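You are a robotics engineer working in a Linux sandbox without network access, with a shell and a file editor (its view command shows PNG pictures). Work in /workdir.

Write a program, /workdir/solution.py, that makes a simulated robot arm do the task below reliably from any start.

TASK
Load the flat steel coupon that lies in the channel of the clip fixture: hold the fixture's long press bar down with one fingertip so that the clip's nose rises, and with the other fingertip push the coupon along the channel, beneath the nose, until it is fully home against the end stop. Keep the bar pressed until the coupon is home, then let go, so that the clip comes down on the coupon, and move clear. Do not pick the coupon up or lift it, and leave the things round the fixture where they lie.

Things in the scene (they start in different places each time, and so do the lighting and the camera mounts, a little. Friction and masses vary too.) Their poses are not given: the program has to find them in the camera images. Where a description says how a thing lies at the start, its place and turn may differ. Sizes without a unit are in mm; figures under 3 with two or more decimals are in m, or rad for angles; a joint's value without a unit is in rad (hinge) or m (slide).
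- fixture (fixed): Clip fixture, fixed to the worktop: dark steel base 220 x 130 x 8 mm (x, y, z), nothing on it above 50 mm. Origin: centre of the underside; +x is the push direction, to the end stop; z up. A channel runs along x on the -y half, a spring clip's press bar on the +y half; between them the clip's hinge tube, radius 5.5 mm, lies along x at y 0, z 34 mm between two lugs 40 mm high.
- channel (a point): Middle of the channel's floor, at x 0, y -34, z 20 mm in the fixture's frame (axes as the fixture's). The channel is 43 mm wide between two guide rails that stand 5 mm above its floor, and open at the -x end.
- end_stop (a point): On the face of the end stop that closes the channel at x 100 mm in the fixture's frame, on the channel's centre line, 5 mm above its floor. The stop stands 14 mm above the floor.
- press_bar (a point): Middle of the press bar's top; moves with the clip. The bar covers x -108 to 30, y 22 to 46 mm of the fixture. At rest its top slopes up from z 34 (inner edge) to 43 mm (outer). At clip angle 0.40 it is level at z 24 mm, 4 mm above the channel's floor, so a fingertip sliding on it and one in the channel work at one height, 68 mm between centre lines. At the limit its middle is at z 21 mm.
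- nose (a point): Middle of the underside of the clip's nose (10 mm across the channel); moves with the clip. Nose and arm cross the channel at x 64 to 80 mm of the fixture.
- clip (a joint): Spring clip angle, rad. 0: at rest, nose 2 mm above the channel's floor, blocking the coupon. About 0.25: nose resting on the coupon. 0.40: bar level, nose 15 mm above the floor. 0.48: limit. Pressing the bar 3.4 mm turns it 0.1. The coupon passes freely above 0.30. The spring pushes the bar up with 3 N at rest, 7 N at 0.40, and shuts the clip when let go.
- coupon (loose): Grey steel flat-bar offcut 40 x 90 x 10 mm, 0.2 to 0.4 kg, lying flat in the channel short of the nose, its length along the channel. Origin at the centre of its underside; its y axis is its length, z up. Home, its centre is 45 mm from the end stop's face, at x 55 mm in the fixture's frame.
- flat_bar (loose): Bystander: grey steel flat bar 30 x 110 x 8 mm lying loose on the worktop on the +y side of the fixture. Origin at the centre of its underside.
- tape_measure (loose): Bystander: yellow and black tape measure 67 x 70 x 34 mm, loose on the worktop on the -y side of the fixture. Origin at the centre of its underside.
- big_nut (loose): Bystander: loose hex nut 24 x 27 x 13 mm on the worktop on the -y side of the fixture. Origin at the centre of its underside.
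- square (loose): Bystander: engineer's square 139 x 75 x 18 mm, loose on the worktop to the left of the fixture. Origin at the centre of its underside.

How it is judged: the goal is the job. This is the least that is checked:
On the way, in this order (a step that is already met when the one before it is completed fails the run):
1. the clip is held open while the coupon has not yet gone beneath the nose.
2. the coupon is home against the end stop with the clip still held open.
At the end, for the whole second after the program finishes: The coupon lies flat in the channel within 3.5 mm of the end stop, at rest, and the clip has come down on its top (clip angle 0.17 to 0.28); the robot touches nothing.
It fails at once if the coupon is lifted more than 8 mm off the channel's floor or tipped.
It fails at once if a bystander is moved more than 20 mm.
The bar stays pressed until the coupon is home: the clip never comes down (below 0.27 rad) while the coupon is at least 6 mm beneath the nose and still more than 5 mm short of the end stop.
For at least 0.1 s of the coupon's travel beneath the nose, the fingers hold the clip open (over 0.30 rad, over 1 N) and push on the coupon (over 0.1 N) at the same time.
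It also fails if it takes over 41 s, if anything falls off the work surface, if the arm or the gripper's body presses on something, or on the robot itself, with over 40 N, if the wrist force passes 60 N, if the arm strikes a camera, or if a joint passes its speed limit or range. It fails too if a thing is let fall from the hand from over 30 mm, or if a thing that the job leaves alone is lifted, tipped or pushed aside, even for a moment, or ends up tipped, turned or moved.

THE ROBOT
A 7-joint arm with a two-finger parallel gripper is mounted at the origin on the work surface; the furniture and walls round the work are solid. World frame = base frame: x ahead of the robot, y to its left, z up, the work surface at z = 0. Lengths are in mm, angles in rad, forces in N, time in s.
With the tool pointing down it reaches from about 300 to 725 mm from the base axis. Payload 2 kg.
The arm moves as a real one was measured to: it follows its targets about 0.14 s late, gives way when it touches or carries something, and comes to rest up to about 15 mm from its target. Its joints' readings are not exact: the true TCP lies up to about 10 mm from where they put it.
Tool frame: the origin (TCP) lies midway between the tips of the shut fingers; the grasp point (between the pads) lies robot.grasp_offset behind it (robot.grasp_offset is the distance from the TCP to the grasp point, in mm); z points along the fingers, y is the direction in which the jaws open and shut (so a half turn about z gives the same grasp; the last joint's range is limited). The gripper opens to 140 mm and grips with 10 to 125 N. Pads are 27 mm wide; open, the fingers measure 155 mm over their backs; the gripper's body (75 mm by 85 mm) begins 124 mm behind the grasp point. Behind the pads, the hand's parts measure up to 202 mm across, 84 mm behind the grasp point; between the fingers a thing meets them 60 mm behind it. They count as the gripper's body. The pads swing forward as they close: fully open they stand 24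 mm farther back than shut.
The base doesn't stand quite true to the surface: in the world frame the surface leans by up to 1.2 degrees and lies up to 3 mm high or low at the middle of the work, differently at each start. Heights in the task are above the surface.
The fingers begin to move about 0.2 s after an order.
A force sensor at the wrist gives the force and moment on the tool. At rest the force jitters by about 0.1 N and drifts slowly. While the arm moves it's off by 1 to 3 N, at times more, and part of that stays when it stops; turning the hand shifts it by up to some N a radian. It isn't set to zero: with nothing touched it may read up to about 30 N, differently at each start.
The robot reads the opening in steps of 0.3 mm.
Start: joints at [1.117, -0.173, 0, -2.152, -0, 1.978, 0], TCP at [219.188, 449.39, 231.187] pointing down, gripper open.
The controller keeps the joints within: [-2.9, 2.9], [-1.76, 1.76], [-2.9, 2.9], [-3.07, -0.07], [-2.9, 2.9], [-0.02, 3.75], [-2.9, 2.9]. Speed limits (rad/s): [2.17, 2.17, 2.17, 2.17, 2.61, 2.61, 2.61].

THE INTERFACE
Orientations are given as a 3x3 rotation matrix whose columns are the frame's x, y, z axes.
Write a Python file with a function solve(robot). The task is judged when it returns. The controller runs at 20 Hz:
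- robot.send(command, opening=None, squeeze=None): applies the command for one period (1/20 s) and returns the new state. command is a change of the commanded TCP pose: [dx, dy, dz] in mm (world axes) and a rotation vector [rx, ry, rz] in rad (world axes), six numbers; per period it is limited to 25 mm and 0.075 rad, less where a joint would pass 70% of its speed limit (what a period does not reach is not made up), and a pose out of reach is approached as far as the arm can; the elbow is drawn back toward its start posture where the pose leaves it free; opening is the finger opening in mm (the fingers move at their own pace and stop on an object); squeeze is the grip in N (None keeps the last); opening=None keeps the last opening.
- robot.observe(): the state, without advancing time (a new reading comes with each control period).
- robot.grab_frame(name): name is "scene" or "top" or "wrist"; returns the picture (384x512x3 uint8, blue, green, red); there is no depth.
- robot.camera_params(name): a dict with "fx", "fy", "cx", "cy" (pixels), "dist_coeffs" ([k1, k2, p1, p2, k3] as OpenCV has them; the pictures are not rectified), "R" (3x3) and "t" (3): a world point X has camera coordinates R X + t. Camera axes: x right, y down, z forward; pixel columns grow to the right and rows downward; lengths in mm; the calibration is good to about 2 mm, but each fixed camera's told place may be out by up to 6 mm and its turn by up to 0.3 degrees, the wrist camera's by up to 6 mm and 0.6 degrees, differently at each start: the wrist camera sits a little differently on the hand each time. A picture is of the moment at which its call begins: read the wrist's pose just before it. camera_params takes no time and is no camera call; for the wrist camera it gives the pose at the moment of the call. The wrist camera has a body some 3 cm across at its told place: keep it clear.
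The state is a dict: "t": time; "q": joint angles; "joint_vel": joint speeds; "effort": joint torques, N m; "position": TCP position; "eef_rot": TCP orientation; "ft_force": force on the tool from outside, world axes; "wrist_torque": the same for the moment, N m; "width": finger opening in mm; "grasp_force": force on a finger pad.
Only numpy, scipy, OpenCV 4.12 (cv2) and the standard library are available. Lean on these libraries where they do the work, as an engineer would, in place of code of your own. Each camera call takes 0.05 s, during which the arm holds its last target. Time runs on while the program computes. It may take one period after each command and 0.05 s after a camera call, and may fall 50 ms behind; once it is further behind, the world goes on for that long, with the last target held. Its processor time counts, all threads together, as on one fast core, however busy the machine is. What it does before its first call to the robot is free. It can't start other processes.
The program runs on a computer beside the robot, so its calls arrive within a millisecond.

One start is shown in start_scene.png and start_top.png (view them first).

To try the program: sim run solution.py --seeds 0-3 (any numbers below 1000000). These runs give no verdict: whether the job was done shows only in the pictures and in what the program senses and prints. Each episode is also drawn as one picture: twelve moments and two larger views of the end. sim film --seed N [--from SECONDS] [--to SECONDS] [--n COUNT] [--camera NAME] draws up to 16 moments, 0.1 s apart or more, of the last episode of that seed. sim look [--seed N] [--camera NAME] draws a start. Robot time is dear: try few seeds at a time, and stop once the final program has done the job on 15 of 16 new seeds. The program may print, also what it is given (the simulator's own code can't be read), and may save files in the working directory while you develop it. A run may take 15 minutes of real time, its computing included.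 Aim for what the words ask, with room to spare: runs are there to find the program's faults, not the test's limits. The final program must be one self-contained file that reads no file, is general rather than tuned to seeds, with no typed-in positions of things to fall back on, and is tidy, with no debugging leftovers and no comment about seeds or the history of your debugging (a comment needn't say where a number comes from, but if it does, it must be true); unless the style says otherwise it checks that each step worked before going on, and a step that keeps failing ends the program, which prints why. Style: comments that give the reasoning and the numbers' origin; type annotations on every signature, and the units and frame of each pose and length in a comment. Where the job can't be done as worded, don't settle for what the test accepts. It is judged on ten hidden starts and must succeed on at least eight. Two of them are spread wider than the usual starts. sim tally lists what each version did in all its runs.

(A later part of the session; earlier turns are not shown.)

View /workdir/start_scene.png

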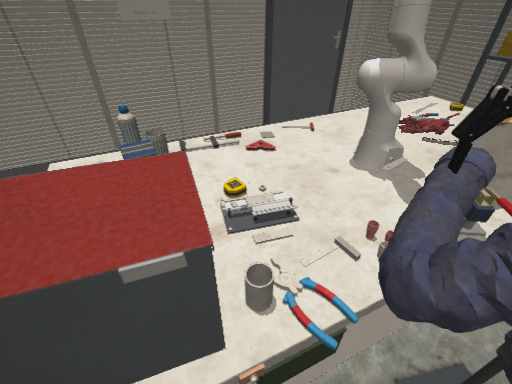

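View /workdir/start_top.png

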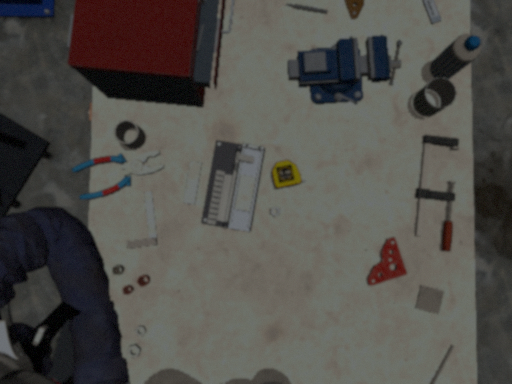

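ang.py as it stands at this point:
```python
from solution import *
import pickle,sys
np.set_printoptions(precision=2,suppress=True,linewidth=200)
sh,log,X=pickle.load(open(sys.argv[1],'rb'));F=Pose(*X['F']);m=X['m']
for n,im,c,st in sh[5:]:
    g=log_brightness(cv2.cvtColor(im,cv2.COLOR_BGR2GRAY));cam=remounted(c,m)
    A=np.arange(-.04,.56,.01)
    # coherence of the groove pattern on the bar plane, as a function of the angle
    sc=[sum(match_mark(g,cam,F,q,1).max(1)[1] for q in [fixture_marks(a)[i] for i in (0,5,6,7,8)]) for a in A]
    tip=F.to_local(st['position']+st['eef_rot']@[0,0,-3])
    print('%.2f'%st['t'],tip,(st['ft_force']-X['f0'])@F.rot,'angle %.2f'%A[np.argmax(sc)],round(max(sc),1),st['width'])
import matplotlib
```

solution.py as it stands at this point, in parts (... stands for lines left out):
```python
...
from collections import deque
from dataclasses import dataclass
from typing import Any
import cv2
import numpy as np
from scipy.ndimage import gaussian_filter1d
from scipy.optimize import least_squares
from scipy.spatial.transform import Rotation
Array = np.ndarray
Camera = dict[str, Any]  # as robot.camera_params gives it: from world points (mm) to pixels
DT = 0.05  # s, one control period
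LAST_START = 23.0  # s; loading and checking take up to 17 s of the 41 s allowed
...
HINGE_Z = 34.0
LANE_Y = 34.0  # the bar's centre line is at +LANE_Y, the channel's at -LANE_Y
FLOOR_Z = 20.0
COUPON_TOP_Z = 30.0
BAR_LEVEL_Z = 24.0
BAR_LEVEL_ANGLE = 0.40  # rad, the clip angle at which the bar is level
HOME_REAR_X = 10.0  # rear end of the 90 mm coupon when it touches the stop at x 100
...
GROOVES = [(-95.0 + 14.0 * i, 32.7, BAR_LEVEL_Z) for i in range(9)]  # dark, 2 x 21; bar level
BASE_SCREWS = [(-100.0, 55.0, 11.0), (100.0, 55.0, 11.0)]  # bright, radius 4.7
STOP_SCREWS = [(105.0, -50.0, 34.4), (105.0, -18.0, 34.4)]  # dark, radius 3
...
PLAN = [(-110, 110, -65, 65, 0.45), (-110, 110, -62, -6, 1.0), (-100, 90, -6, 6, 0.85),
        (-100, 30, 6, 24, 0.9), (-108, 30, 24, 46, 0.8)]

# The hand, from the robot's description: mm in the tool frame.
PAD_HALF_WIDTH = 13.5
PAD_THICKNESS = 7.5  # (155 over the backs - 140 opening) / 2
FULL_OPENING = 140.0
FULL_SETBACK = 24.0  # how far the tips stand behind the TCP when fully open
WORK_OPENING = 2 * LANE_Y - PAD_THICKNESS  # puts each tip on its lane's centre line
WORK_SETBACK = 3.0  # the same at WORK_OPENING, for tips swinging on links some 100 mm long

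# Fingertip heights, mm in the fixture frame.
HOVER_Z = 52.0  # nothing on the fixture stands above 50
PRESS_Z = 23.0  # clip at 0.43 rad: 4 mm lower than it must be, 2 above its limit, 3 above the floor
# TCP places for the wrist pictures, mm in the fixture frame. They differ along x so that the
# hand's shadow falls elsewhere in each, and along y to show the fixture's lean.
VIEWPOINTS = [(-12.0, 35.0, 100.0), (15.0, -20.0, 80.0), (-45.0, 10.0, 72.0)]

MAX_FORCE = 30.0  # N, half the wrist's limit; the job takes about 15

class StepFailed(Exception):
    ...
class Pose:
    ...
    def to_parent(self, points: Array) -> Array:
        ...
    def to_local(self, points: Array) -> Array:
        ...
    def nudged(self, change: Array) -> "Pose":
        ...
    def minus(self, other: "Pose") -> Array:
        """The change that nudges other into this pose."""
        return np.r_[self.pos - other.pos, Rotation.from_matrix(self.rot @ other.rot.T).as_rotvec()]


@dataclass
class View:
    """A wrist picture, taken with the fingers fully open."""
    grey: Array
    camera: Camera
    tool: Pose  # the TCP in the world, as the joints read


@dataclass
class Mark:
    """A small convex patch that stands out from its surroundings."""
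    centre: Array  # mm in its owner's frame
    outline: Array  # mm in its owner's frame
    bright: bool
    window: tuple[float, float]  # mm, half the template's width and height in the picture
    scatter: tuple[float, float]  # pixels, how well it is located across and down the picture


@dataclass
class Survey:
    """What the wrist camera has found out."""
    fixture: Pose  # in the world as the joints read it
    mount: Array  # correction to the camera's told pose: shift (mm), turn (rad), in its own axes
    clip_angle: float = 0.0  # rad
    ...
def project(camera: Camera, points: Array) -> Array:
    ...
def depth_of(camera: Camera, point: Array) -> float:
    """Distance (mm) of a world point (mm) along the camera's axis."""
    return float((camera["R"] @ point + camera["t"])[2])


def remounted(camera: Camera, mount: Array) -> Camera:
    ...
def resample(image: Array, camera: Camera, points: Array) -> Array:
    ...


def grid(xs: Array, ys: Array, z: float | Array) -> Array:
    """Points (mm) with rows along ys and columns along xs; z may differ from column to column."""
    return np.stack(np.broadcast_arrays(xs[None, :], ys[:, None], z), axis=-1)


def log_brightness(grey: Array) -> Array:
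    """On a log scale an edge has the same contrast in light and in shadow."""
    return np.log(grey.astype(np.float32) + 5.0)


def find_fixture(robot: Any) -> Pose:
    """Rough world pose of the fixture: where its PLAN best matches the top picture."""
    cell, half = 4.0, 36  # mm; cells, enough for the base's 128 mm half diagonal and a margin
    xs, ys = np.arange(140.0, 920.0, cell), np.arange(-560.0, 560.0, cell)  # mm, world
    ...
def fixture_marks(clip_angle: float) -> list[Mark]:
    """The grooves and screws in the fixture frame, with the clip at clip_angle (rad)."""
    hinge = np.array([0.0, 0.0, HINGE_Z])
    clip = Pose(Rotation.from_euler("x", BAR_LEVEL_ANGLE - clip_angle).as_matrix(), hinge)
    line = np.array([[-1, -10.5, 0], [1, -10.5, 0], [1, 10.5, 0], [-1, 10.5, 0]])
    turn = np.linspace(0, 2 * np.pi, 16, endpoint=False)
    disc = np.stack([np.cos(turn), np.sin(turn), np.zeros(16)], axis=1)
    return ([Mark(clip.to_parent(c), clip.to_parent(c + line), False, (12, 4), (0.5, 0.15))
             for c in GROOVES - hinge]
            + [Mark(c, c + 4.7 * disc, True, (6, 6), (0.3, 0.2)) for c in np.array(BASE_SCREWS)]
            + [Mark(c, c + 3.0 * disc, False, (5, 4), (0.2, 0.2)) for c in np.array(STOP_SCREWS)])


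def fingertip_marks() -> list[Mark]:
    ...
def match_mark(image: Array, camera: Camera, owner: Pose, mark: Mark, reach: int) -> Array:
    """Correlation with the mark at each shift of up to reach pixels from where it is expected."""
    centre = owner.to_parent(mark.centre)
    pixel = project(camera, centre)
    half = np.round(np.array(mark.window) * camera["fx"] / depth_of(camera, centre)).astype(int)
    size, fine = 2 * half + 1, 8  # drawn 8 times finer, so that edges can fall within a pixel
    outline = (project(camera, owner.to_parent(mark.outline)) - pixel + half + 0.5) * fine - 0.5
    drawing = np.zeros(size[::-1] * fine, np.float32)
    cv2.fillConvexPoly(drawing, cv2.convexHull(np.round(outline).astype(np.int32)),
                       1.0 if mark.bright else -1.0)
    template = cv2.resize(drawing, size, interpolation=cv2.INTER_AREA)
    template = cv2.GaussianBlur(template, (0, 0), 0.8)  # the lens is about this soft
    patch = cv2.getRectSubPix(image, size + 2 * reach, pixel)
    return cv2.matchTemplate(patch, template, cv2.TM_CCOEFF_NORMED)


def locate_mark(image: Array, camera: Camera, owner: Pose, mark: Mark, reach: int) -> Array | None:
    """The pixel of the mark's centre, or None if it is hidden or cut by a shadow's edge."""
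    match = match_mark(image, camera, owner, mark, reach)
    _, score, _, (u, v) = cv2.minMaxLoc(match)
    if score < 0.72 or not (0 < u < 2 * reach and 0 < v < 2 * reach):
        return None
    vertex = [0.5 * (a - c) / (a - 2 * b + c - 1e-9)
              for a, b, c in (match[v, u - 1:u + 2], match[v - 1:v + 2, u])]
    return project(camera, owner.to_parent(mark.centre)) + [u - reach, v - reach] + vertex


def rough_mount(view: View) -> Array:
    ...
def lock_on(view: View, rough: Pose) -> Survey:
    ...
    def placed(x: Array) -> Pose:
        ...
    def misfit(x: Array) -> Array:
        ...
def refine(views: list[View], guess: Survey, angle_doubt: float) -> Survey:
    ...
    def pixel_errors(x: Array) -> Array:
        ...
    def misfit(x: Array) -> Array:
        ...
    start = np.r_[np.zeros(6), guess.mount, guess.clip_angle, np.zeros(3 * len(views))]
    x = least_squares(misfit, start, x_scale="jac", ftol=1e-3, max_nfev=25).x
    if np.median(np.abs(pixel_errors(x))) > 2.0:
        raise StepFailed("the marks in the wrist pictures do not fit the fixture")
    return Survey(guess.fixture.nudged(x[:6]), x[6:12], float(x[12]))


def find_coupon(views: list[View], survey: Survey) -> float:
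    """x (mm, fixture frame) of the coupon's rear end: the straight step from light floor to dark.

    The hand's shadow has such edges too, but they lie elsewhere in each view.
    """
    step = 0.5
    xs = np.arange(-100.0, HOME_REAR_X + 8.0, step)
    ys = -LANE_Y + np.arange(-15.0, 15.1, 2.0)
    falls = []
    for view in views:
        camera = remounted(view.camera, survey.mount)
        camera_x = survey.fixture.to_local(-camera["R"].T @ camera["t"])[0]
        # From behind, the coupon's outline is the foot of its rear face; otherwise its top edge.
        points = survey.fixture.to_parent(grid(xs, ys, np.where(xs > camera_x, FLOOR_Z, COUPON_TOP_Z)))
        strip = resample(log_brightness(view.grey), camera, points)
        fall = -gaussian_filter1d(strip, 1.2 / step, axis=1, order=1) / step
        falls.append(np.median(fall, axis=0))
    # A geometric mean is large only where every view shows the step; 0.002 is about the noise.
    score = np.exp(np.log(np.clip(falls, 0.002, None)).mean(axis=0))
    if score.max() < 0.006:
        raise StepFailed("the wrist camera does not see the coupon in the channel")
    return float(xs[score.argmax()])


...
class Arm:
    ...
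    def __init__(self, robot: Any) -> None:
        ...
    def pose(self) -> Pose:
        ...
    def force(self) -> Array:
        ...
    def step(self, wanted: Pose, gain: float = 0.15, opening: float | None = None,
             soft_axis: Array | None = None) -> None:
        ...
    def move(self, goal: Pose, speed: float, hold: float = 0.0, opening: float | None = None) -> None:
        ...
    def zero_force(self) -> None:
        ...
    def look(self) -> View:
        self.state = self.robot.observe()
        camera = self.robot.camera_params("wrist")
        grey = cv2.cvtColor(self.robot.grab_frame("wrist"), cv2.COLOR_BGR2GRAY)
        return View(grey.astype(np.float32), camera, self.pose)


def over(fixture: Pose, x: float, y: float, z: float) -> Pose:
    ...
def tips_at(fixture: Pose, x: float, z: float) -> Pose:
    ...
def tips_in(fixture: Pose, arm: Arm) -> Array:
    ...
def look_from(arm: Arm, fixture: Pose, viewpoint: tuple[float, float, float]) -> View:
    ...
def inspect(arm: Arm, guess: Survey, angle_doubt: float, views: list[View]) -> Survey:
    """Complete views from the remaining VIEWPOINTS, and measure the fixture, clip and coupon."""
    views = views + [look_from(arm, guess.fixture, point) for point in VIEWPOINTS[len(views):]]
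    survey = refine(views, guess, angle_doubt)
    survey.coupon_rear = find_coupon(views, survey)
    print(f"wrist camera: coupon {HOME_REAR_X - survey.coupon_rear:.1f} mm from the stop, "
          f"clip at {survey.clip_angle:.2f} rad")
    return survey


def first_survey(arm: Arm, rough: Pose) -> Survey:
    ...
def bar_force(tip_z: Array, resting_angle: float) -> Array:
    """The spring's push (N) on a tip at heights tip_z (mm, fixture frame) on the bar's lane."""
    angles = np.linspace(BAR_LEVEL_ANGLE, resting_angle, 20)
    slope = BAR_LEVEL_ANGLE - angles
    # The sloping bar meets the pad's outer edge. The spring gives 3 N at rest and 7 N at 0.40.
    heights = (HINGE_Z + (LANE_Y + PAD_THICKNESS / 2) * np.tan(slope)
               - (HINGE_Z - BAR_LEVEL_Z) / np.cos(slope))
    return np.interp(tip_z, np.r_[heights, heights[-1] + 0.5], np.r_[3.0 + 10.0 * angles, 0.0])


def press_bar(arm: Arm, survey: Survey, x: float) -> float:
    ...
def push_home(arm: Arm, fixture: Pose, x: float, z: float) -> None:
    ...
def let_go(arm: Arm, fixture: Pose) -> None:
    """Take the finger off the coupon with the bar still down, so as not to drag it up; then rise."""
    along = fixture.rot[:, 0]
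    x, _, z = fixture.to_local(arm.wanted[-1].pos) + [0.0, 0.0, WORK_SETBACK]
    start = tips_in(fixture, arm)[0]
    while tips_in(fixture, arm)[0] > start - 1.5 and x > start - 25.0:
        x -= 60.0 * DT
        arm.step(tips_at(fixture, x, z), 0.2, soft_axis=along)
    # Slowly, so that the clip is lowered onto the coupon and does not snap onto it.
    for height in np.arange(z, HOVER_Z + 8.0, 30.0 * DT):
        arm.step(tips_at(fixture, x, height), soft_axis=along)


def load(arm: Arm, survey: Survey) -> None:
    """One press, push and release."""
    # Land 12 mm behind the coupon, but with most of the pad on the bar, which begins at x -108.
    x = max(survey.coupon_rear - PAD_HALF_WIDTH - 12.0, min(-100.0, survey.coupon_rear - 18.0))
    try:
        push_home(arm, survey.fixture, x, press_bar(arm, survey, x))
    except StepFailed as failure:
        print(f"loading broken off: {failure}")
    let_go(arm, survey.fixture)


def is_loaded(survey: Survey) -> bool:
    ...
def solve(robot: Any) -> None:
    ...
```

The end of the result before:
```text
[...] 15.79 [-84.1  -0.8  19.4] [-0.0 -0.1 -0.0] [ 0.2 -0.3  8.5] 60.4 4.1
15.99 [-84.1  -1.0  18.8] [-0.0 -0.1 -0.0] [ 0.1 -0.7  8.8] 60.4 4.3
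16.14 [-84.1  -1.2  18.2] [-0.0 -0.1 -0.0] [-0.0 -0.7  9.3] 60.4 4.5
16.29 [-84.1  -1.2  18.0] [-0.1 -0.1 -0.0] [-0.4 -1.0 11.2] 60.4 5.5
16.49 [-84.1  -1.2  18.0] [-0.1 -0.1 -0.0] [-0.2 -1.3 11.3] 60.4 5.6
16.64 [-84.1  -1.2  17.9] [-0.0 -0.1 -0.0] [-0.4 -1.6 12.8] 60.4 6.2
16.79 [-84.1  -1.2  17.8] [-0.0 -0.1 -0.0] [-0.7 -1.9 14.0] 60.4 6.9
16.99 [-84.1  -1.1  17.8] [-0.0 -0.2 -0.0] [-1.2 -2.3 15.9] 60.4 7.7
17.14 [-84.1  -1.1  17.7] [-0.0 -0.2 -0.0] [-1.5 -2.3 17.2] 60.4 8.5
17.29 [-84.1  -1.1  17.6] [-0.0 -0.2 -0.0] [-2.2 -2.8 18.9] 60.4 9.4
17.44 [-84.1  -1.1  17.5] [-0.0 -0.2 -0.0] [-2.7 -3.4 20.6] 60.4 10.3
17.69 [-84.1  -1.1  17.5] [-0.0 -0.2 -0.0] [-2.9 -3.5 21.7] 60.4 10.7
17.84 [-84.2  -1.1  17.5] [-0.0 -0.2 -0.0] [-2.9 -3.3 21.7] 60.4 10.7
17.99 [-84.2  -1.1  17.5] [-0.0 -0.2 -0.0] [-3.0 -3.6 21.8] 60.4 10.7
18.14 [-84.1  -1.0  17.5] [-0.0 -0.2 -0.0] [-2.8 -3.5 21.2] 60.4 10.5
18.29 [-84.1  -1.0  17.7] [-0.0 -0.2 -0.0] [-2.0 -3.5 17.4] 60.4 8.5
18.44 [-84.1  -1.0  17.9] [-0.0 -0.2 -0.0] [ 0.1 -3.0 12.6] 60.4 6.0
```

```bash
cd /workdir; python3 - <<'E'
s=open('solution.py').read()
def rep(a,b):
    global s
    assert a in s,a
    s=s.replace(a,b)
rep("WORK_SETBACK = 3.0  # the same at WORK_OPENING, for tips swinging on links some 100 mm long","WORK_SETBACK = 1.5  # the same at WORK_OPENING; this one was measured, by touching the bar")
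rep("PRESS_Z = 23.0  # clip at 0.43 rad: 4 mm lower than it must be, 2 above its limit, 3 above the floor","PRESS_Z = BAR_LEVEL_Z  # 3.4 mm lower than the coupon needs, 3 above the limit, 4 above the floor")
rep("""    # The sloping bar meets the pad's outer edge. The spring gives 3 N at rest and 7 N at 0.40.
    heights = (HINGE_Z + (LANE_Y + PAD_THICKNESS / 2) * np.tan(slope)
               - (HINGE_Z - BAR_LEVEL_Z) / np.cos(slope))
""","""    # The tip bears on the bar about 0.5 mm outside its lane: pictures show the bar level 13.9 mm
    # below the first touch. The spring gives 3 N at rest and 7 N at 0.40.
    heights = HINGE_Z + (LANE_Y + 0.5) * np.tan(slope) - (HINGE_Z - BAR_LEVEL_Z) / np.cos(slope)
""")
rep("start - 1.5 and x > start - 25.0","start - 2.5 and x > start - 35.0")
open('solution.py','w').write(s)
r=open('rec.py').read().replace("[0,0,3-z]","[0,0,WORK_SETBACK-z]").replace("        L=[s for","        arm.look(); _X.setdefault('k',len(arm.robot.shots)-1)\n        L=[s for")
open('rec.py','w').write(r)
E
cat > ang.py <<'E'
from solution import *
import pickle,sys
T=[]
for f in sys.argv[1:]:
    sh,log,X=pickle.load(open(f,'rb'))
    if 'k' not in X: print(f,'no push'); continue
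    F=Pose(*X['F']);m=X['m'];n,im,c,st=sh[X['k']]
    g=log_brightness(cv2.cvtColor(im,cv2.COLOR_BGR2GRAY));cam=remounted(c,m)
    v=View(cv2.cvtColor(im,cv2.COLOR_BGR2GRAY).astype(np.float32),c,None)
    A=np.arange(.1,.6,.01)
    def sc(a):
        M=[match_mark(g,cam,F,q,2).max(1) for q in fixture_marks(a)[:6]]
        return max(sum(np.interp(2+d,range(5),k) for k in M) for d in (0,))
    # groove spacing gives the bar's distance whatever the shift
    P=[(i,locate_mark(g,cam,F,q,4)) for i,q in enumerate(fixture_marks(.4)[:10])];P=[(i,p) for i,p in P if p is not None]
    def r(x):
        M=fixture_marks(x[0]);return np.r_[np.concatenate([(project(cam,F.to_parent(M[i].centre+x[1:]))-p)/M[i].scatter for i,p in P]),x[1:]/.7]
    s=least_squares(r,[.4,0,0,0],loss='soft_l1');print(f,'angle at home %.2f'%s.x[0],len(P))
    T.append(np.vstack([sh[j][1][50:310,170:370] for j in (2,X['k'],-2)]))
for i in range(0,len(T),8): cv2.imwrite(f'm{i//8}.png',np.hstack(T[i:i+8]))
E
cat solution.py rec.py > run.py; sim run run.py --seeds 1-6 | grep -v drawn| tee out.txt; python3 ang.py $(grep -o 'd/r.*pkl' out.txt)
```

View /workdir/m0.png

```text
seed 1: ran (21.06 s, 0.16 s of it while the program computed)
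  peaks (forces smoothed over 0.04 s; joint_speed as a share of its limit): {'wrist_N': 23.59, 'joint_speed': 0.26}
  printed:
    top camera: fixture at (512, 32) mm, 0.38 rad, match 0.86
    wrist camera: coupon 63.0 mm from the stop, clip at -0.00 rad
      F [512.18  25.58  -7.46] [ 0.05  1.56 23.2 ] [-2.91  4.15 -2.84] [ 0.26  0.03 -0.02] t 6.2
    bar pressed with 6.8 N, met -0.2 mm from where it was seen
    stop met with 15.3 N, +1.3 mm from where it was seen
      push y -1.9 3.3 dz -1.6 0.9 fz 5.6 11.2 t 14.1
    wrist camera: coupon 0.0 mm from the stop, clip at 0.25 rad
    done: the coupon is home under the clip
    d/r30962661.pkl
seed 2: ran (20.84 s, 0.14 s of it while the program computed)
  peaks (forces smoothed over 0.04 s; joint_speed as a share of its limit): {'wrist_N': 21.79, 'joint_speed': 0.34}
  printed:
    top camera: fixture at (600, -128) mm, -0.38 rad, match 0.84
    wrist camera: coupon 55.0 mm from the stop, clip at -0.00 rad
      F [ 591.11 -129.18  -10.04] [ -0.52   1.23 -21.31] [ 2.64  5.13 -0.25] [ 0.13 -0.    0.36] t 6.8
    bar pressed with 5.8 N, met -1.4 mm from where it was seen
    stop met with 14.7 N, +1.8 mm from where it was seen
      push y -1.2 1.8 dz -1.0 0.6 fz 5.5 10.2 t 14.0
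    wrist camera: coupon 0.0 mm from the stop, clip at 0.24 rad
    done: the coupon is home under the clip
    d/r38053188.pkl
seed 3: ran (21.51 s, 0.16 s of it while the program computed)
  peaks (forces smoothed over 0.04 s; joint_speed as a share of its limit): {'wrist_N': 24.95, 'joint_speed': 0.29}
  printed:
    top camera: fixture at (508, -152) mm, 0.07 rad, match 0.82
    wrist camera: coupon 68.0 mm from the stop, clip at 0.00 rad
      F [ 500.47 -146.66  -10.9 ] [-0.17 -0.06  4.11] [ 1.34  0.53 -4.09] [-0.03 -0.01  0.03] t 6.7
    bar pressed with 6.0 N, met -2.0 mm from where it was seen
    stop met with 15.6 N, +1.5 mm from where it was seen
      push y -1.1 0.5 dz -1.2 0.7 fz 6.1 12.0 t 14.5
    wrist camera: coupon 0.0 mm from the stop, clip at 0.24 rad
    done: the coupon is home under the clip
    d/r32254666.pkl
seed 4: ran (20.64 s, 0.14 s of it while the program computed)
  peaks (forces smoothed over 0.04 s; joint_speed as a share of its limit): {'wrist_N': 19.78, 'joint_speed': 0.26}
  printed:
    top camera: fixture at (604, 48) mm, -0.38 rad, match 0.87
    wrist camera: coupon 55.0 mm from the stop, clip at -0.00 rad
      F [606.32  43.8   -6.  ] [ -1.18   0.94 -21.53] [ 1.95 -1.02  2.15] [ 0.21 -0.19 -0.25] t 6.6
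    bar pressed with 6.7 N, met +0.4 mm from where it was seen
    stop met with 13.9 N, +0.5 mm from where it was seen
      push y -1.5 3.0 dz -1.0 0.8 fz 5.0 10.0 t 13.8
    wrist camera: coupon 0.0 mm from the stop, clip at 0.27 rad
    done: the coupon is home under the clip
    d/r35343735.pkl
seed 5: ran (6.57 s, 0.17 s of it while the program computed)
  peaks (forces smoothed over 0.04 s; joint_speed as a share of its limit): {'wrist_N': 1.54, 'joint_speed': 0.26}
  printed:
    top camera: fixture at (576, 4) mm, -0.21 rad, match 0.87
    looking again: the wrist pictures show too little of the fixture or the fingertips
    stopped: the wrist pictures show too little of the fixture or the fingertips
    d/r33746709.pkl
seed 6: ran (19.85 s, 0.15 s of it while the program computed)
  peaks (forces smoothed over 0.04 s; joint_speed as a share of its limit): {'wrist_N': 20.1, 'joint_speed': 0.3}
  printed:
    top camera: fixture at (596, -72) mm, -0.10 rad, match 0.83
    wrist camera: coupon 45.5 mm from the stop, clip at -0.00 rad
      F [588.5  -69.59  -6.2 ] [-0.73  1.46 -6.65] [ 3.06  3.26 -6.34] [ 0.3  -0.06 -0.17] t 6.6
    bar pressed with 5.9 N, met +0.3 mm from where it was seen
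    stop met with 13.4 N, +1.3 mm from where it was seen
      push y -0.9 0.3 dz -0.9 0.8 fz 5.2 9.2 t 13.1
    wrist camera: coupon 0.0 mm from the stop, clip at 0.27 rad
    done: the coupon is home under the clip
    d/r16644998.pkl
6 run
d/r30962661.pkl angle at home 0.41 3
d/r38053188.pkl angle at home 0.46 7
d/r32254666.pkl angle at home 0.45 7
d/r35343735.pkl angle at home 0.43 5
d/r33746709.pkl no push
d/r16644998.pkl angle at home 0.40 6
```

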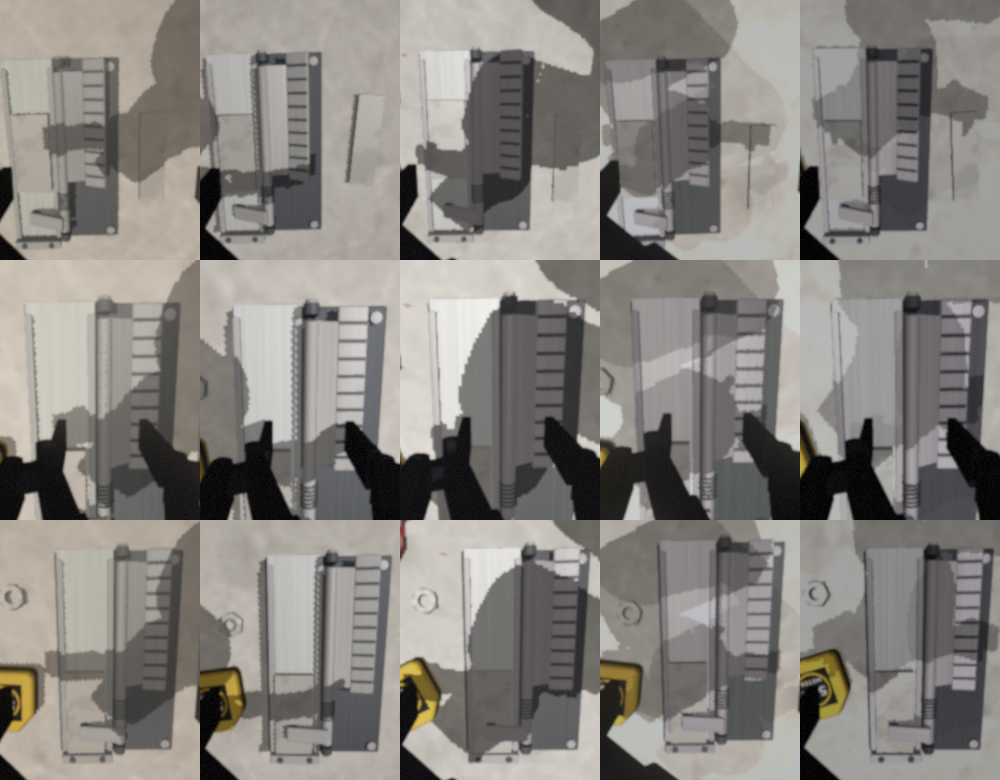

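```bash
cd /workdir; cat > off.py <<'E'
from solution import *
import pickle,sys
np.set_printoptions(precision=2,suppress=True,linewidth=200)
class R:
    def __init__(s,sh): s.sh=sh; s.i=-1
    def grab_frame(s,n): s.i+=1; return s.sh[s.i][1]
    def camera_params(s,n): return s.sh[0][2]
def load_run(f):
    sh,log,X=pickle.load(open(f,'rb'))
    return sh,[View(cv2.cvtColor(im,cv2.COLOR_BGR2GRAY).astype(np.float32),c,Pose(st['eef_rot'],st['position'])) for n,im,c,st in sh[2:]],X
if __name__=='__main__':
  for f in sys.argv[1:]:
    sh,V,X=load_run(f);F=find_fixture(R(sh));s=lock_on(V[0],F);print(s.fixture.pos,s.mount)
    cam=remounted(V[0].camera,s.mount);v=V[0]
    print(np.array([match_mark(log_brightness(v.grey),cam,s.fixture,q,5).max() for q in fixture_marks(0)]))
    for t in fingertip_marks():
        m=match_mark(v.grey,cam,v.tool,t,6);print(cv2.minMaxLoc(m)[1::2],cv2.minMaxLoc(match_mark(np.minimum(v.grey,45),v.camera,v.tool,t,18))[1::2])
    im=cv2.resize(sh[2][1],None,fx=3,fy=3,interpolation=cv2.INTER_CUBIC)
    for p in [*project(cam,s.fixture.to_parent([q.centre for q in fixture_marks(0)])),*project(cam,v.tool.to_parent([q.centre for q in fingertip_marks()]))]: cv2.circle(im,tuple((p*3+1).astype(int)),3,(0,0,255),-1)
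    cv2.imwrite('m.png',im)
E
python3 off.py d/r33746709.pkl
```

View /workdir/m.png

```text
top camera: fixture at (576, 4) mm, -0.21 rad, match 0.87
[572.71   3.61  -9.37] [ 2.81 -3.03  0.    0.    0.    0.  ]
[0.58 0.42 0.44 0.46 0.61 0.83 0.53 0.89 0.53 0.8  0.77 0.46 0.57]
(0.9921274185180664, (6, 5)) (0.9853209853172302, (23, 14))
(0.9884256720542908, (6, 4)) (0.9869487881660461, (20, 14))
```

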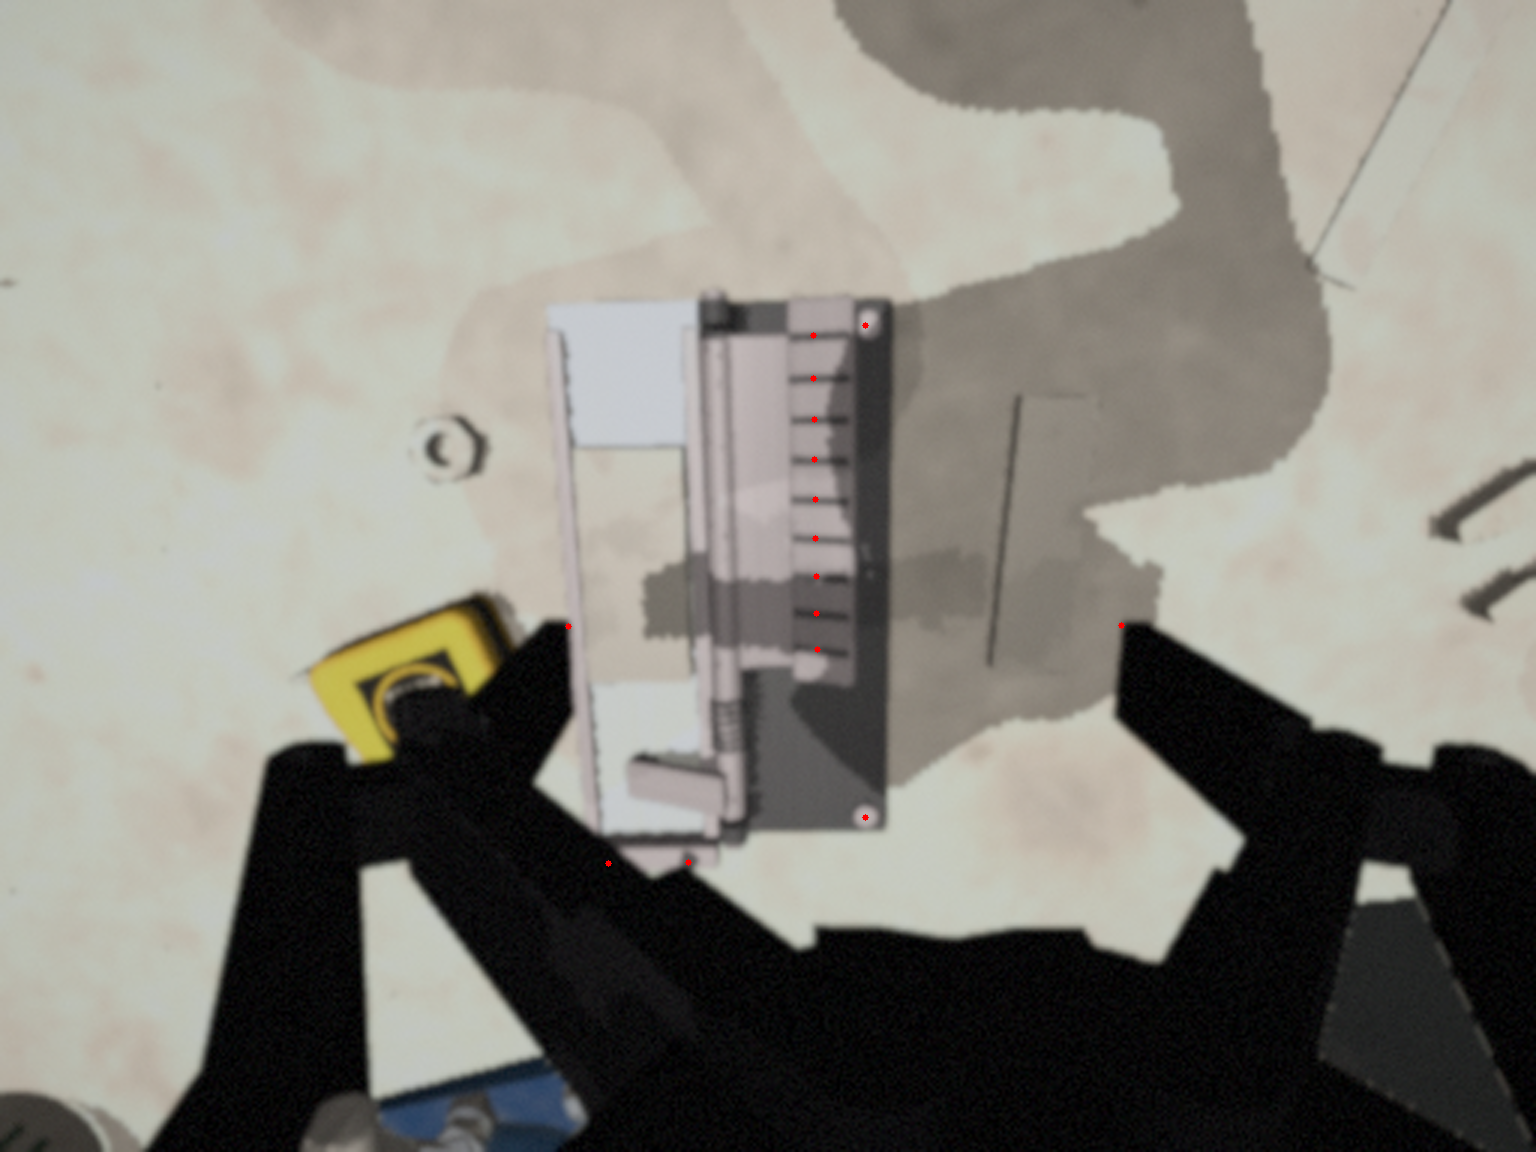

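```bash
cd /workdir; python3 - <<'E'
s=open('solution.py').read()
def rep(a,b):
    global s
    assert a in s,a
    s=s.replace(a,b)
rep("""    grey: Array
    camera: Camera
""","""    grey: Array
    blue: Array
    camera: Camera
""")
rep("""located across and down the picture
""","""located across and down the picture
    sieve: tuple[int, int] | None = None  # pixels, width and height of a box too big to fit in it
""")
rep("""False, (12, 4), (0.5, 0.15))
             for c in GROOVES - hinge]
            + [Mark(c, c + 4.7 * disc, True, (6, 6), (0.3, 0.2)) for c in np.array(BASE_SCREWS)]
            + [Mark(c, c + 3.0 * disc, False, (5, 4), (0.2, 0.2)) for c in np.array(STOP_SCREWS)])""",
"""False, (14, 4), (0.4, 0.15), (1, 7))
             for c in GROOVES - hinge]
            + [Mark(c, c + 4.7 * disc, True, (6, 6), (0.3, 0.2), (13, 13))
               for c in np.array(BASE_SCREWS)]
            + [Mark(c, c + 3.0 * disc, False, (5, 4), (0.2, 0.2), (9, 9))
               for c in np.array(STOP_SCREWS)])""")
rep("""    patch = cv2.getRectSubPix(image, size + 2 * reach, pixel)
    return""","""    patch = cv2.getRectSubPix(image, size + 2 * (reach + rim), pixel)
    if mark.sieve is not None:
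        # Opening (or closing) erases the mark but not the wider shadows; the difference is the mark.
        patch -= cv2.morphologyEx(patch, cv2.MORPH_OPEN if mark.bright else cv2.MORPH_CLOSE,
                                  cv2.getStructuringElement(cv2.MORPH_RECT, mark.sieve))
    patch = patch[rim:-rim, rim:-rim]
    return""")
rep("""    patch = cv2.getRectSubPix(image, size + 2 * (reach + rim)""","""    rim = 8  # pixels of context for the sieve
    patch = cv2.getRectSubPix(image, size + 2 * (reach + rim)""")
rep("score < 0.72","score < 0.65")
rep("""        grey = cv2.cvtColor(self.robot.grab_frame("wrist"), cv2.COLOR_BGR2GRAY)
        return View(grey.astype(np.float32), camera, self.pose)""","""        image = self.robot.grab_frame("wrist").astype(np.float32)
        return View(cv2.cvtColor(image, cv2.COLOR_BGR2GRAY), image[:, :, 0], camera, self.pose)""")
rep("resample(log_brightness(view.grey), camera, points)","resample(log_brightness(view.blue), camera, points)")
rep('''    """x (mm, fixture frame) of the coupon's rear end: the straight step from light floor to dark.

    The hand's shadow has such edges too, but they lie elsewhere in each view.
''','''    """x (mm, fixture frame) of the coupon's rear end, or NaN if it does not show.

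    It is a straight step from the light floor to the darker coupon, which is also browner, so the
    step is clearest in blue. The hand's shadow has such edges too, but elsewhere in each view.
''')
rep("""    if score.max() < 0.006:
        raise StepFailed("the wrist camera does not see the coupon in the channel")
    return float(xs[score.argmax()])""","""    return float(xs[score.argmax()]) if score.max() > 0.006 else np.nan""")
rep("""    # Land 12 mm behind the coupon, but with most of the pad on the bar, which begins at x -108.
    x = max(survey.coupon_rear - PAD_HALF_WIDTH - 12.0, min(-100.0, survey.coupon_rear - 18.0))
""","""    # Land near the channel's open end, the pad wholly on the bar (which begins at x -108), or
    # farther back if that would not leave 6 mm to the coupon.
    x = float(np.fmin(-90.0, survey.coupon_rear - PAD_HALF_WIDTH - 6.0))
""")
open('solution.py','w').write(s)
o=open('off.py').read().replace(".astype(np.float32),c,",".astype(np.float32),im[:,:,0].astype(np.float32),c,")
open('off.py','w').write(o)
o=open('ang.py').read().replace("    v=View(cv2.cvtColor(im,cv2.COLOR_BGR2GRAY).astype(np.float32),c,None)\n","")
open('ang.py','w').write(o)
E
cat > off2.py <<'E'
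from off import *
import solution,glob
obs=[];runs=[]
for f in sorted(glob.glob('d/r*.pkl')):
    sh,V,X=load_run(f);F=find_fixture(R(sh));s0=lock_on(V[0],F);s=refine(V[:1],s0,.002)
    A=V[:3];s=refine(A,s,.002)
    print(f,s.fixture.pos,s.fixture.pos-F.pos,Rotation.from_matrix(s.fixture.rot).as_euler('xyz',True),s.mount[:3],np.degrees(s.mount[3:]))
    for v in A: print('   ',np.array([match_mark(log_brightness(v.grey),remounted(v.camera,s.mount),s.fixture,q,5).max() for q in fixture_marks(0)]))
    runs.append((A,s))
    def cp(W,s):
        import inspect as I
        src=I.getsource(find_coupon).replace("    return float","    print('   coupon',xs[score.argmax()],round(score.max(),3),'next',round(score[abs(xs-xs[score.argmax()])>5].max(),3),np.array(falls)[:,score.argmax()]*10)\n    return float")
        d=dict(vars(solution));exec(src,d);d['find_coupon'](W,s)
    cp(A,s)
    if len(V)>5:
        s2=refine(V[-3:],Survey(s.fixture,s.mount,.25),.3);print('   end angle',round(s2.clip_angle,3));cp(V[-3:],s2)
# landmark residuals, pooled
M=fixture_marks(0);C=np.array([q.centre for q in M]);D=[]
for A,s in runs:
    for v in A:
        cam=remounted(v.camera,s.mount);P=[(i,locate_mark(log_brightness(v.grey),cam,s.fixture,q,5)) for i,q in enumerate(M)];P=[(i,p) for i,p in P if p is not None]
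        D.append((cam,s.fixture,np.array([i for i,p in P]),np.array([p for i,p in P])))
S=np.array([q.scatter for q in M]);n=len(D)
def res(x):
    P=C+x[:39].reshape(13,3);P[:9,1]+=x[39];P[:9,2]+=x[40];d=x[41:].reshape(n,6)
    w=np.ones((13,3))/5;w[:9]=1/.05
    return np.concatenate([((project(c,F.nudged(k).to_parent(P[i]))-p)/S[i]).ravel() for (c,F,i,p),k in zip(D,d)]+[x[:39]*w.ravel(),x[39:41]/.01,(d/[1,1,1,.01,.01,.01]).ravel()])
r=least_squares(res,np.zeros(41+6*n),loss='soft_l1',x_scale='jac',max_nfev=15);print((C+r.x[:39].reshape(13,3)).T,np.median(abs(r.fun[:-41-6*n])))
print(np.degrees(r.x[41:].reshape(n,6)[:,3:].mean(0)))
E
python3 off2.py | grep -v '^top'
```

```text
d/r16644998.pkl [588.47 -69.21  -6.27] [-7.53  2.79 -6.27] [-0.54  1.35 -6.71] [ 3.13  2.94 -6.33] [ 0.21 -0.07 -0.17]
    [0.96 0.96 0.96 0.96 0.95 0.96 0.94 0.95 0.95 0.94 0.97 0.94 0.95]
    [0.89 0.99 0.98 0.99 0.94 0.98 0.98 0.97 0.98 0.66 0.98 0.99 0.96]
    [0.98 0.98 0.95 0.98 0.98 0.99 0.98 0.97 0.99 0.88 0.74 0.28 0.28]
   coupon -35.0 0.098 next 0.005 [0.98 0.71 1.36]
   end angle 0.213
   coupon 10.0 0.141 next 0.004 [1.29 1.21 1.77]
d/r30962661.pkl [512.04  26.05  -7.26] [ 0.04 -5.95 -7.26] [-0.05  1.51 23.04] [-2.64  4.29 -2.89] [ 0.3  -0.04 -0.02]
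    [0.98 0.98 0.98 0.97 0.93 0.97 0.79 0.93 0.97 0.96 0.97 0.93 0.94]
    [0.92 0.92 0.95 0.95 0.87 0.96 0.96 0.97 0.97 0.62 0.98 0.89 0.87]
    [0.88 0.96 0.98 0.98 0.98 0.98 0.99 0.93 0.87 0.76 0.64 0.27 0.36]
   coupon -53.0 0.046 next 0.007 [0.65 0.31 0.48]
   end angle 0.225
   coupon 10.0 0.1 next 0.007 [1.24 0.51 1.58]
d/r32254666.pkl [ 500.27 -146.5   -10.61] [ -7.73   5.5  -10.61] [-0.3  -0.22  3.95] [ 1.45  0.07 -4.02] [-0.16 -0.03  0.03]
    [0.94 0.99 0.98 0.99 0.98 0.98 0.99 0.98 0.99 0.66 0.97 0.96 0.97]
    [0.93 0.8  0.99 0.99 0.99 0.99 0.98 0.99 0.99 0.57 0.98 0.93 0.98]
    [0.98 0.99 0.98 0.98 0.99 0.99 0.99 0.86 0.85 0.83 0.61 0.58 0.33]
   coupon -57.5 0.042 next 0.011 [0.31 0.25 0.94]
   end angle 0.22
   coupon 10.5 0.044 next 0.008 [0.43 0.44 0.44]
d/r33746709.pkl [574.35   4.24  -7.73] [-1.65  0.24 -7.73] [ -1.63   0.66 -10.95] [ 3.76 -3.36 -1.06] [ 0.24 -0.25  0.22]
    [0.96 0.96 0.98 0.98 0.98 0.98 0.66 0.98 0.74 0.93 0.98 0.48 0.74]
    [0.98 0.98 0.96 0.97 0.98 0.98 0.98 0.91 0.98 0.98 0.99 0.61 0.36]
   coupon -59.5 0.053 next 0.011 [0.48 0.58]
d/r35343735.pkl [606.37  44.26  -5.44] [ 2.37 -3.74 -5.44] [ -1.07   0.84 -21.73] [ 1.89 -1.06  2.17] [ 0.2  -0.17 -0.26]
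    [0.87 0.93 0.88 0.93 0.92 0.92 0.92 0.9  0.94 0.94 0.97 0.46 0.86]
    [0.9  0.9  0.97 0.96 0.95 0.95 0.88 0.94 0.89 0.7  0.98 0.84 0.88]
    [0.97 0.98 0.91 0.98 0.9  0.98 0.98 0.98 0.98 0.82 0.36 0.33 0.47]
   coupon -45.0 0.088 next 0.007 [0.77 0.75 1.19]
   end angle 0.217
   coupon 10.5 0.107 next 0.004 [1.06 0.93 1.24]
d/r36411299.pkl [620.68 -69.17  -5.98] [-7.32 -1.17 -5.98] [ -0.5    1.04 -25.08] [ 2.94  4.25 -2.65] [ 0.1  -0.08 -0.13]
    [0.92 0.92 0.92 0.93 0.93 0.92 0.92 0.91 0.93 0.9  0.94 0.78 0.92]
    [0.95 0.98 0.98 0.97 0.97 0.96 0.96 0.81 0.97 0.62 0.97 0.95 0.95]
    [0.93 0.92 0.97 0.96 0.97 0.97 0.74 0.97 0.98 0.8  0.77 0.46 0.38]
   coupon -39.5 0.062 next 0.008 [0.56 0.63 0.67]
   end angle 0.224
   coupon 10.5 0.077 next 0.006 [0.61 1.1  0.67]
d/r38053188.pkl [ 591.43 -128.82  -10.25] [ -8.57  -0.82 -10.25] [ -0.02   0.97 -21.27] [ 2.48  5.06 -0.22] [0.11 0.04 0.37]
    [0.83 0.94 0.95 0.94 0.94 0.94 0.95 0.96 0.92 0.96 0.97 0.93 0.93]
    [0.93 0.99 0.99 0.99 0.98 0.99 0.99 0.99 0.98 0.71 0.95 0.97 0.97]
    [0.97 0.96 0.95 0.97 0.95 0.96 0.91 0.97 0.98 0.82 0.77 0.37 0.49]
   coupon -45.0 0.077 next 0.008 [0.67 0.53 1.27]
   end angle 0.23
   coupon 10.5 0.129 next 0.007 [1.17 1.11 1.64]
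[[ -95.01  -80.99  -67.01  -53.    -38.98  -25.    -10.98    2.98   17.   -100.11  100.83  105.98  105.07]
 [  34.02   34.     34.     34.     34.01   34.02   34.02   34.02   34.04   54.65   54.64  -51.23  -19.07]
 [  37.53   37.52   37.52   37.52   37.53   37.53   37.52   37.52   37.53   10.      9.3    31.99   33.63]] 0.3531852761853808
[-0.08  0.01  0.27]
```

```bash
cd /workdir; sed -i 's/score < 0.65/score < 0.84/; s/score.max() > 0.006/score.max() > 0.015/' solution.py; sed -i 's/x\[39:41\]\/.01/x[39:41]\/2/; s/w\[:9\]=1\/.05/w[:9]=1\/.05;w[9:11,1]=1\/.05;w[11:,2]=1\/.1/; s/np.median(abs(r.fun/r.x[39:41],np.median(abs(r.fun/' off2.py; python3 off2.py | grep -v -e '^top' -e '^    \['
```

```text
d/r16644998.pkl [588.49 -69.25  -6.26] [-7.51  2.75 -6.26] [-0.59  1.35 -6.69] [ 3.13  2.81 -6.34] [ 0.19 -0.07 -0.14]
   coupon -35.0 0.098 next 0.005 [0.98 0.71 1.35]
   end angle 0.22
   coupon 10.0 0.141 next 0.004 [1.29 1.21 1.79]
d/r30962661.pkl [511.98  26.15  -6.87] [-0.02 -5.85 -6.87] [ 0.06  1.43 22.86] [-2.79  4.17 -2.4 ] [ 0.28 -0.03 -0.19]
   coupon -53.0 0.045 next 0.007 [0.65 0.31 0.47]
   end angle 0.235
   coupon 10.0 0.101 next 0.007 [1.24 0.51 1.61]
d/r32254666.pkl [ 500.43 -146.35  -10.72] [ -7.57   5.65 -10.72] [-0.12 -0.26  3.94] [ 1.28  0.41 -4.02] [-0.07  0.01  0.02]
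   coupon -57.5 0.042 next 0.011 [0.31 0.25 0.95]
   end angle 0.224
   coupon 10.5 0.044 next 0.008 [0.43 0.44 0.44]
d/r33746709.pkl [574.39   4.33  -7.86] [-1.61  0.33 -7.86] [ -1.53   0.67 -10.94] [ 3.66 -3.35 -1.11] [ 0.24 -0.23  0.22]
   coupon -59.5 0.053 next 0.012 [0.48 0.58]
d/r35343735.pkl [606.37  44.33  -5.58] [ 2.37 -3.67 -5.58] [ -0.97   0.85 -21.77] [ 1.78 -1.08  2.19] [ 0.2  -0.14 -0.26]
   coupon -44.5 0.089 next 0.007 [0.88 0.67 1.2 ]
   end angle 0.175
   coupon 10.5 0.103 next 0.004 [1.04 0.94 1.12]
d/r36411299.pkl [620.63 -69.2   -5.96] [-7.37 -1.2  -5.96] [ -0.58   0.98 -25.14] [ 3.05  4.13 -2.66] [ 0.07 -0.11 -0.13]
   coupon -39.5 0.062 next 0.008 [0.55 0.63 0.67]
   end angle 0.231
   coupon 10.5 0.077 next 0.006 [0.62 1.11 0.67]
d/r38053188.pkl [ 591.31 -128.95  -10.15] [ -8.69  -0.95 -10.15] [ -0.12   0.97 -21.32] [ 2.47  5.01 -0.2 ] [0.1  0.04 0.37]
   coupon -45.0 0.077 next 0.008 [0.66 0.54 1.27]
   end angle 0.231
   coupon 10.5 0.129 next 0.007 [1.17 1.11 1.64]
[[ -95.    -81.    -67.    -53.    -38.98  -25.    -11.      2.98   17.   -100.21  100.37  104.63  104.69]
 [  34.01   34.01   34.     34.     34.01   34.02   34.01   34.02   34.04   55.     54.99  -50.45  -18.45]
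 [  37.52   37.52   37.52   37.52   37.53   37.53   37.52   37.52   37.53   11.52   10.39   34.39   34.4 ]] [0.57 0.14] 0.29938178185112463
[0.03 0.01 0.29]
```

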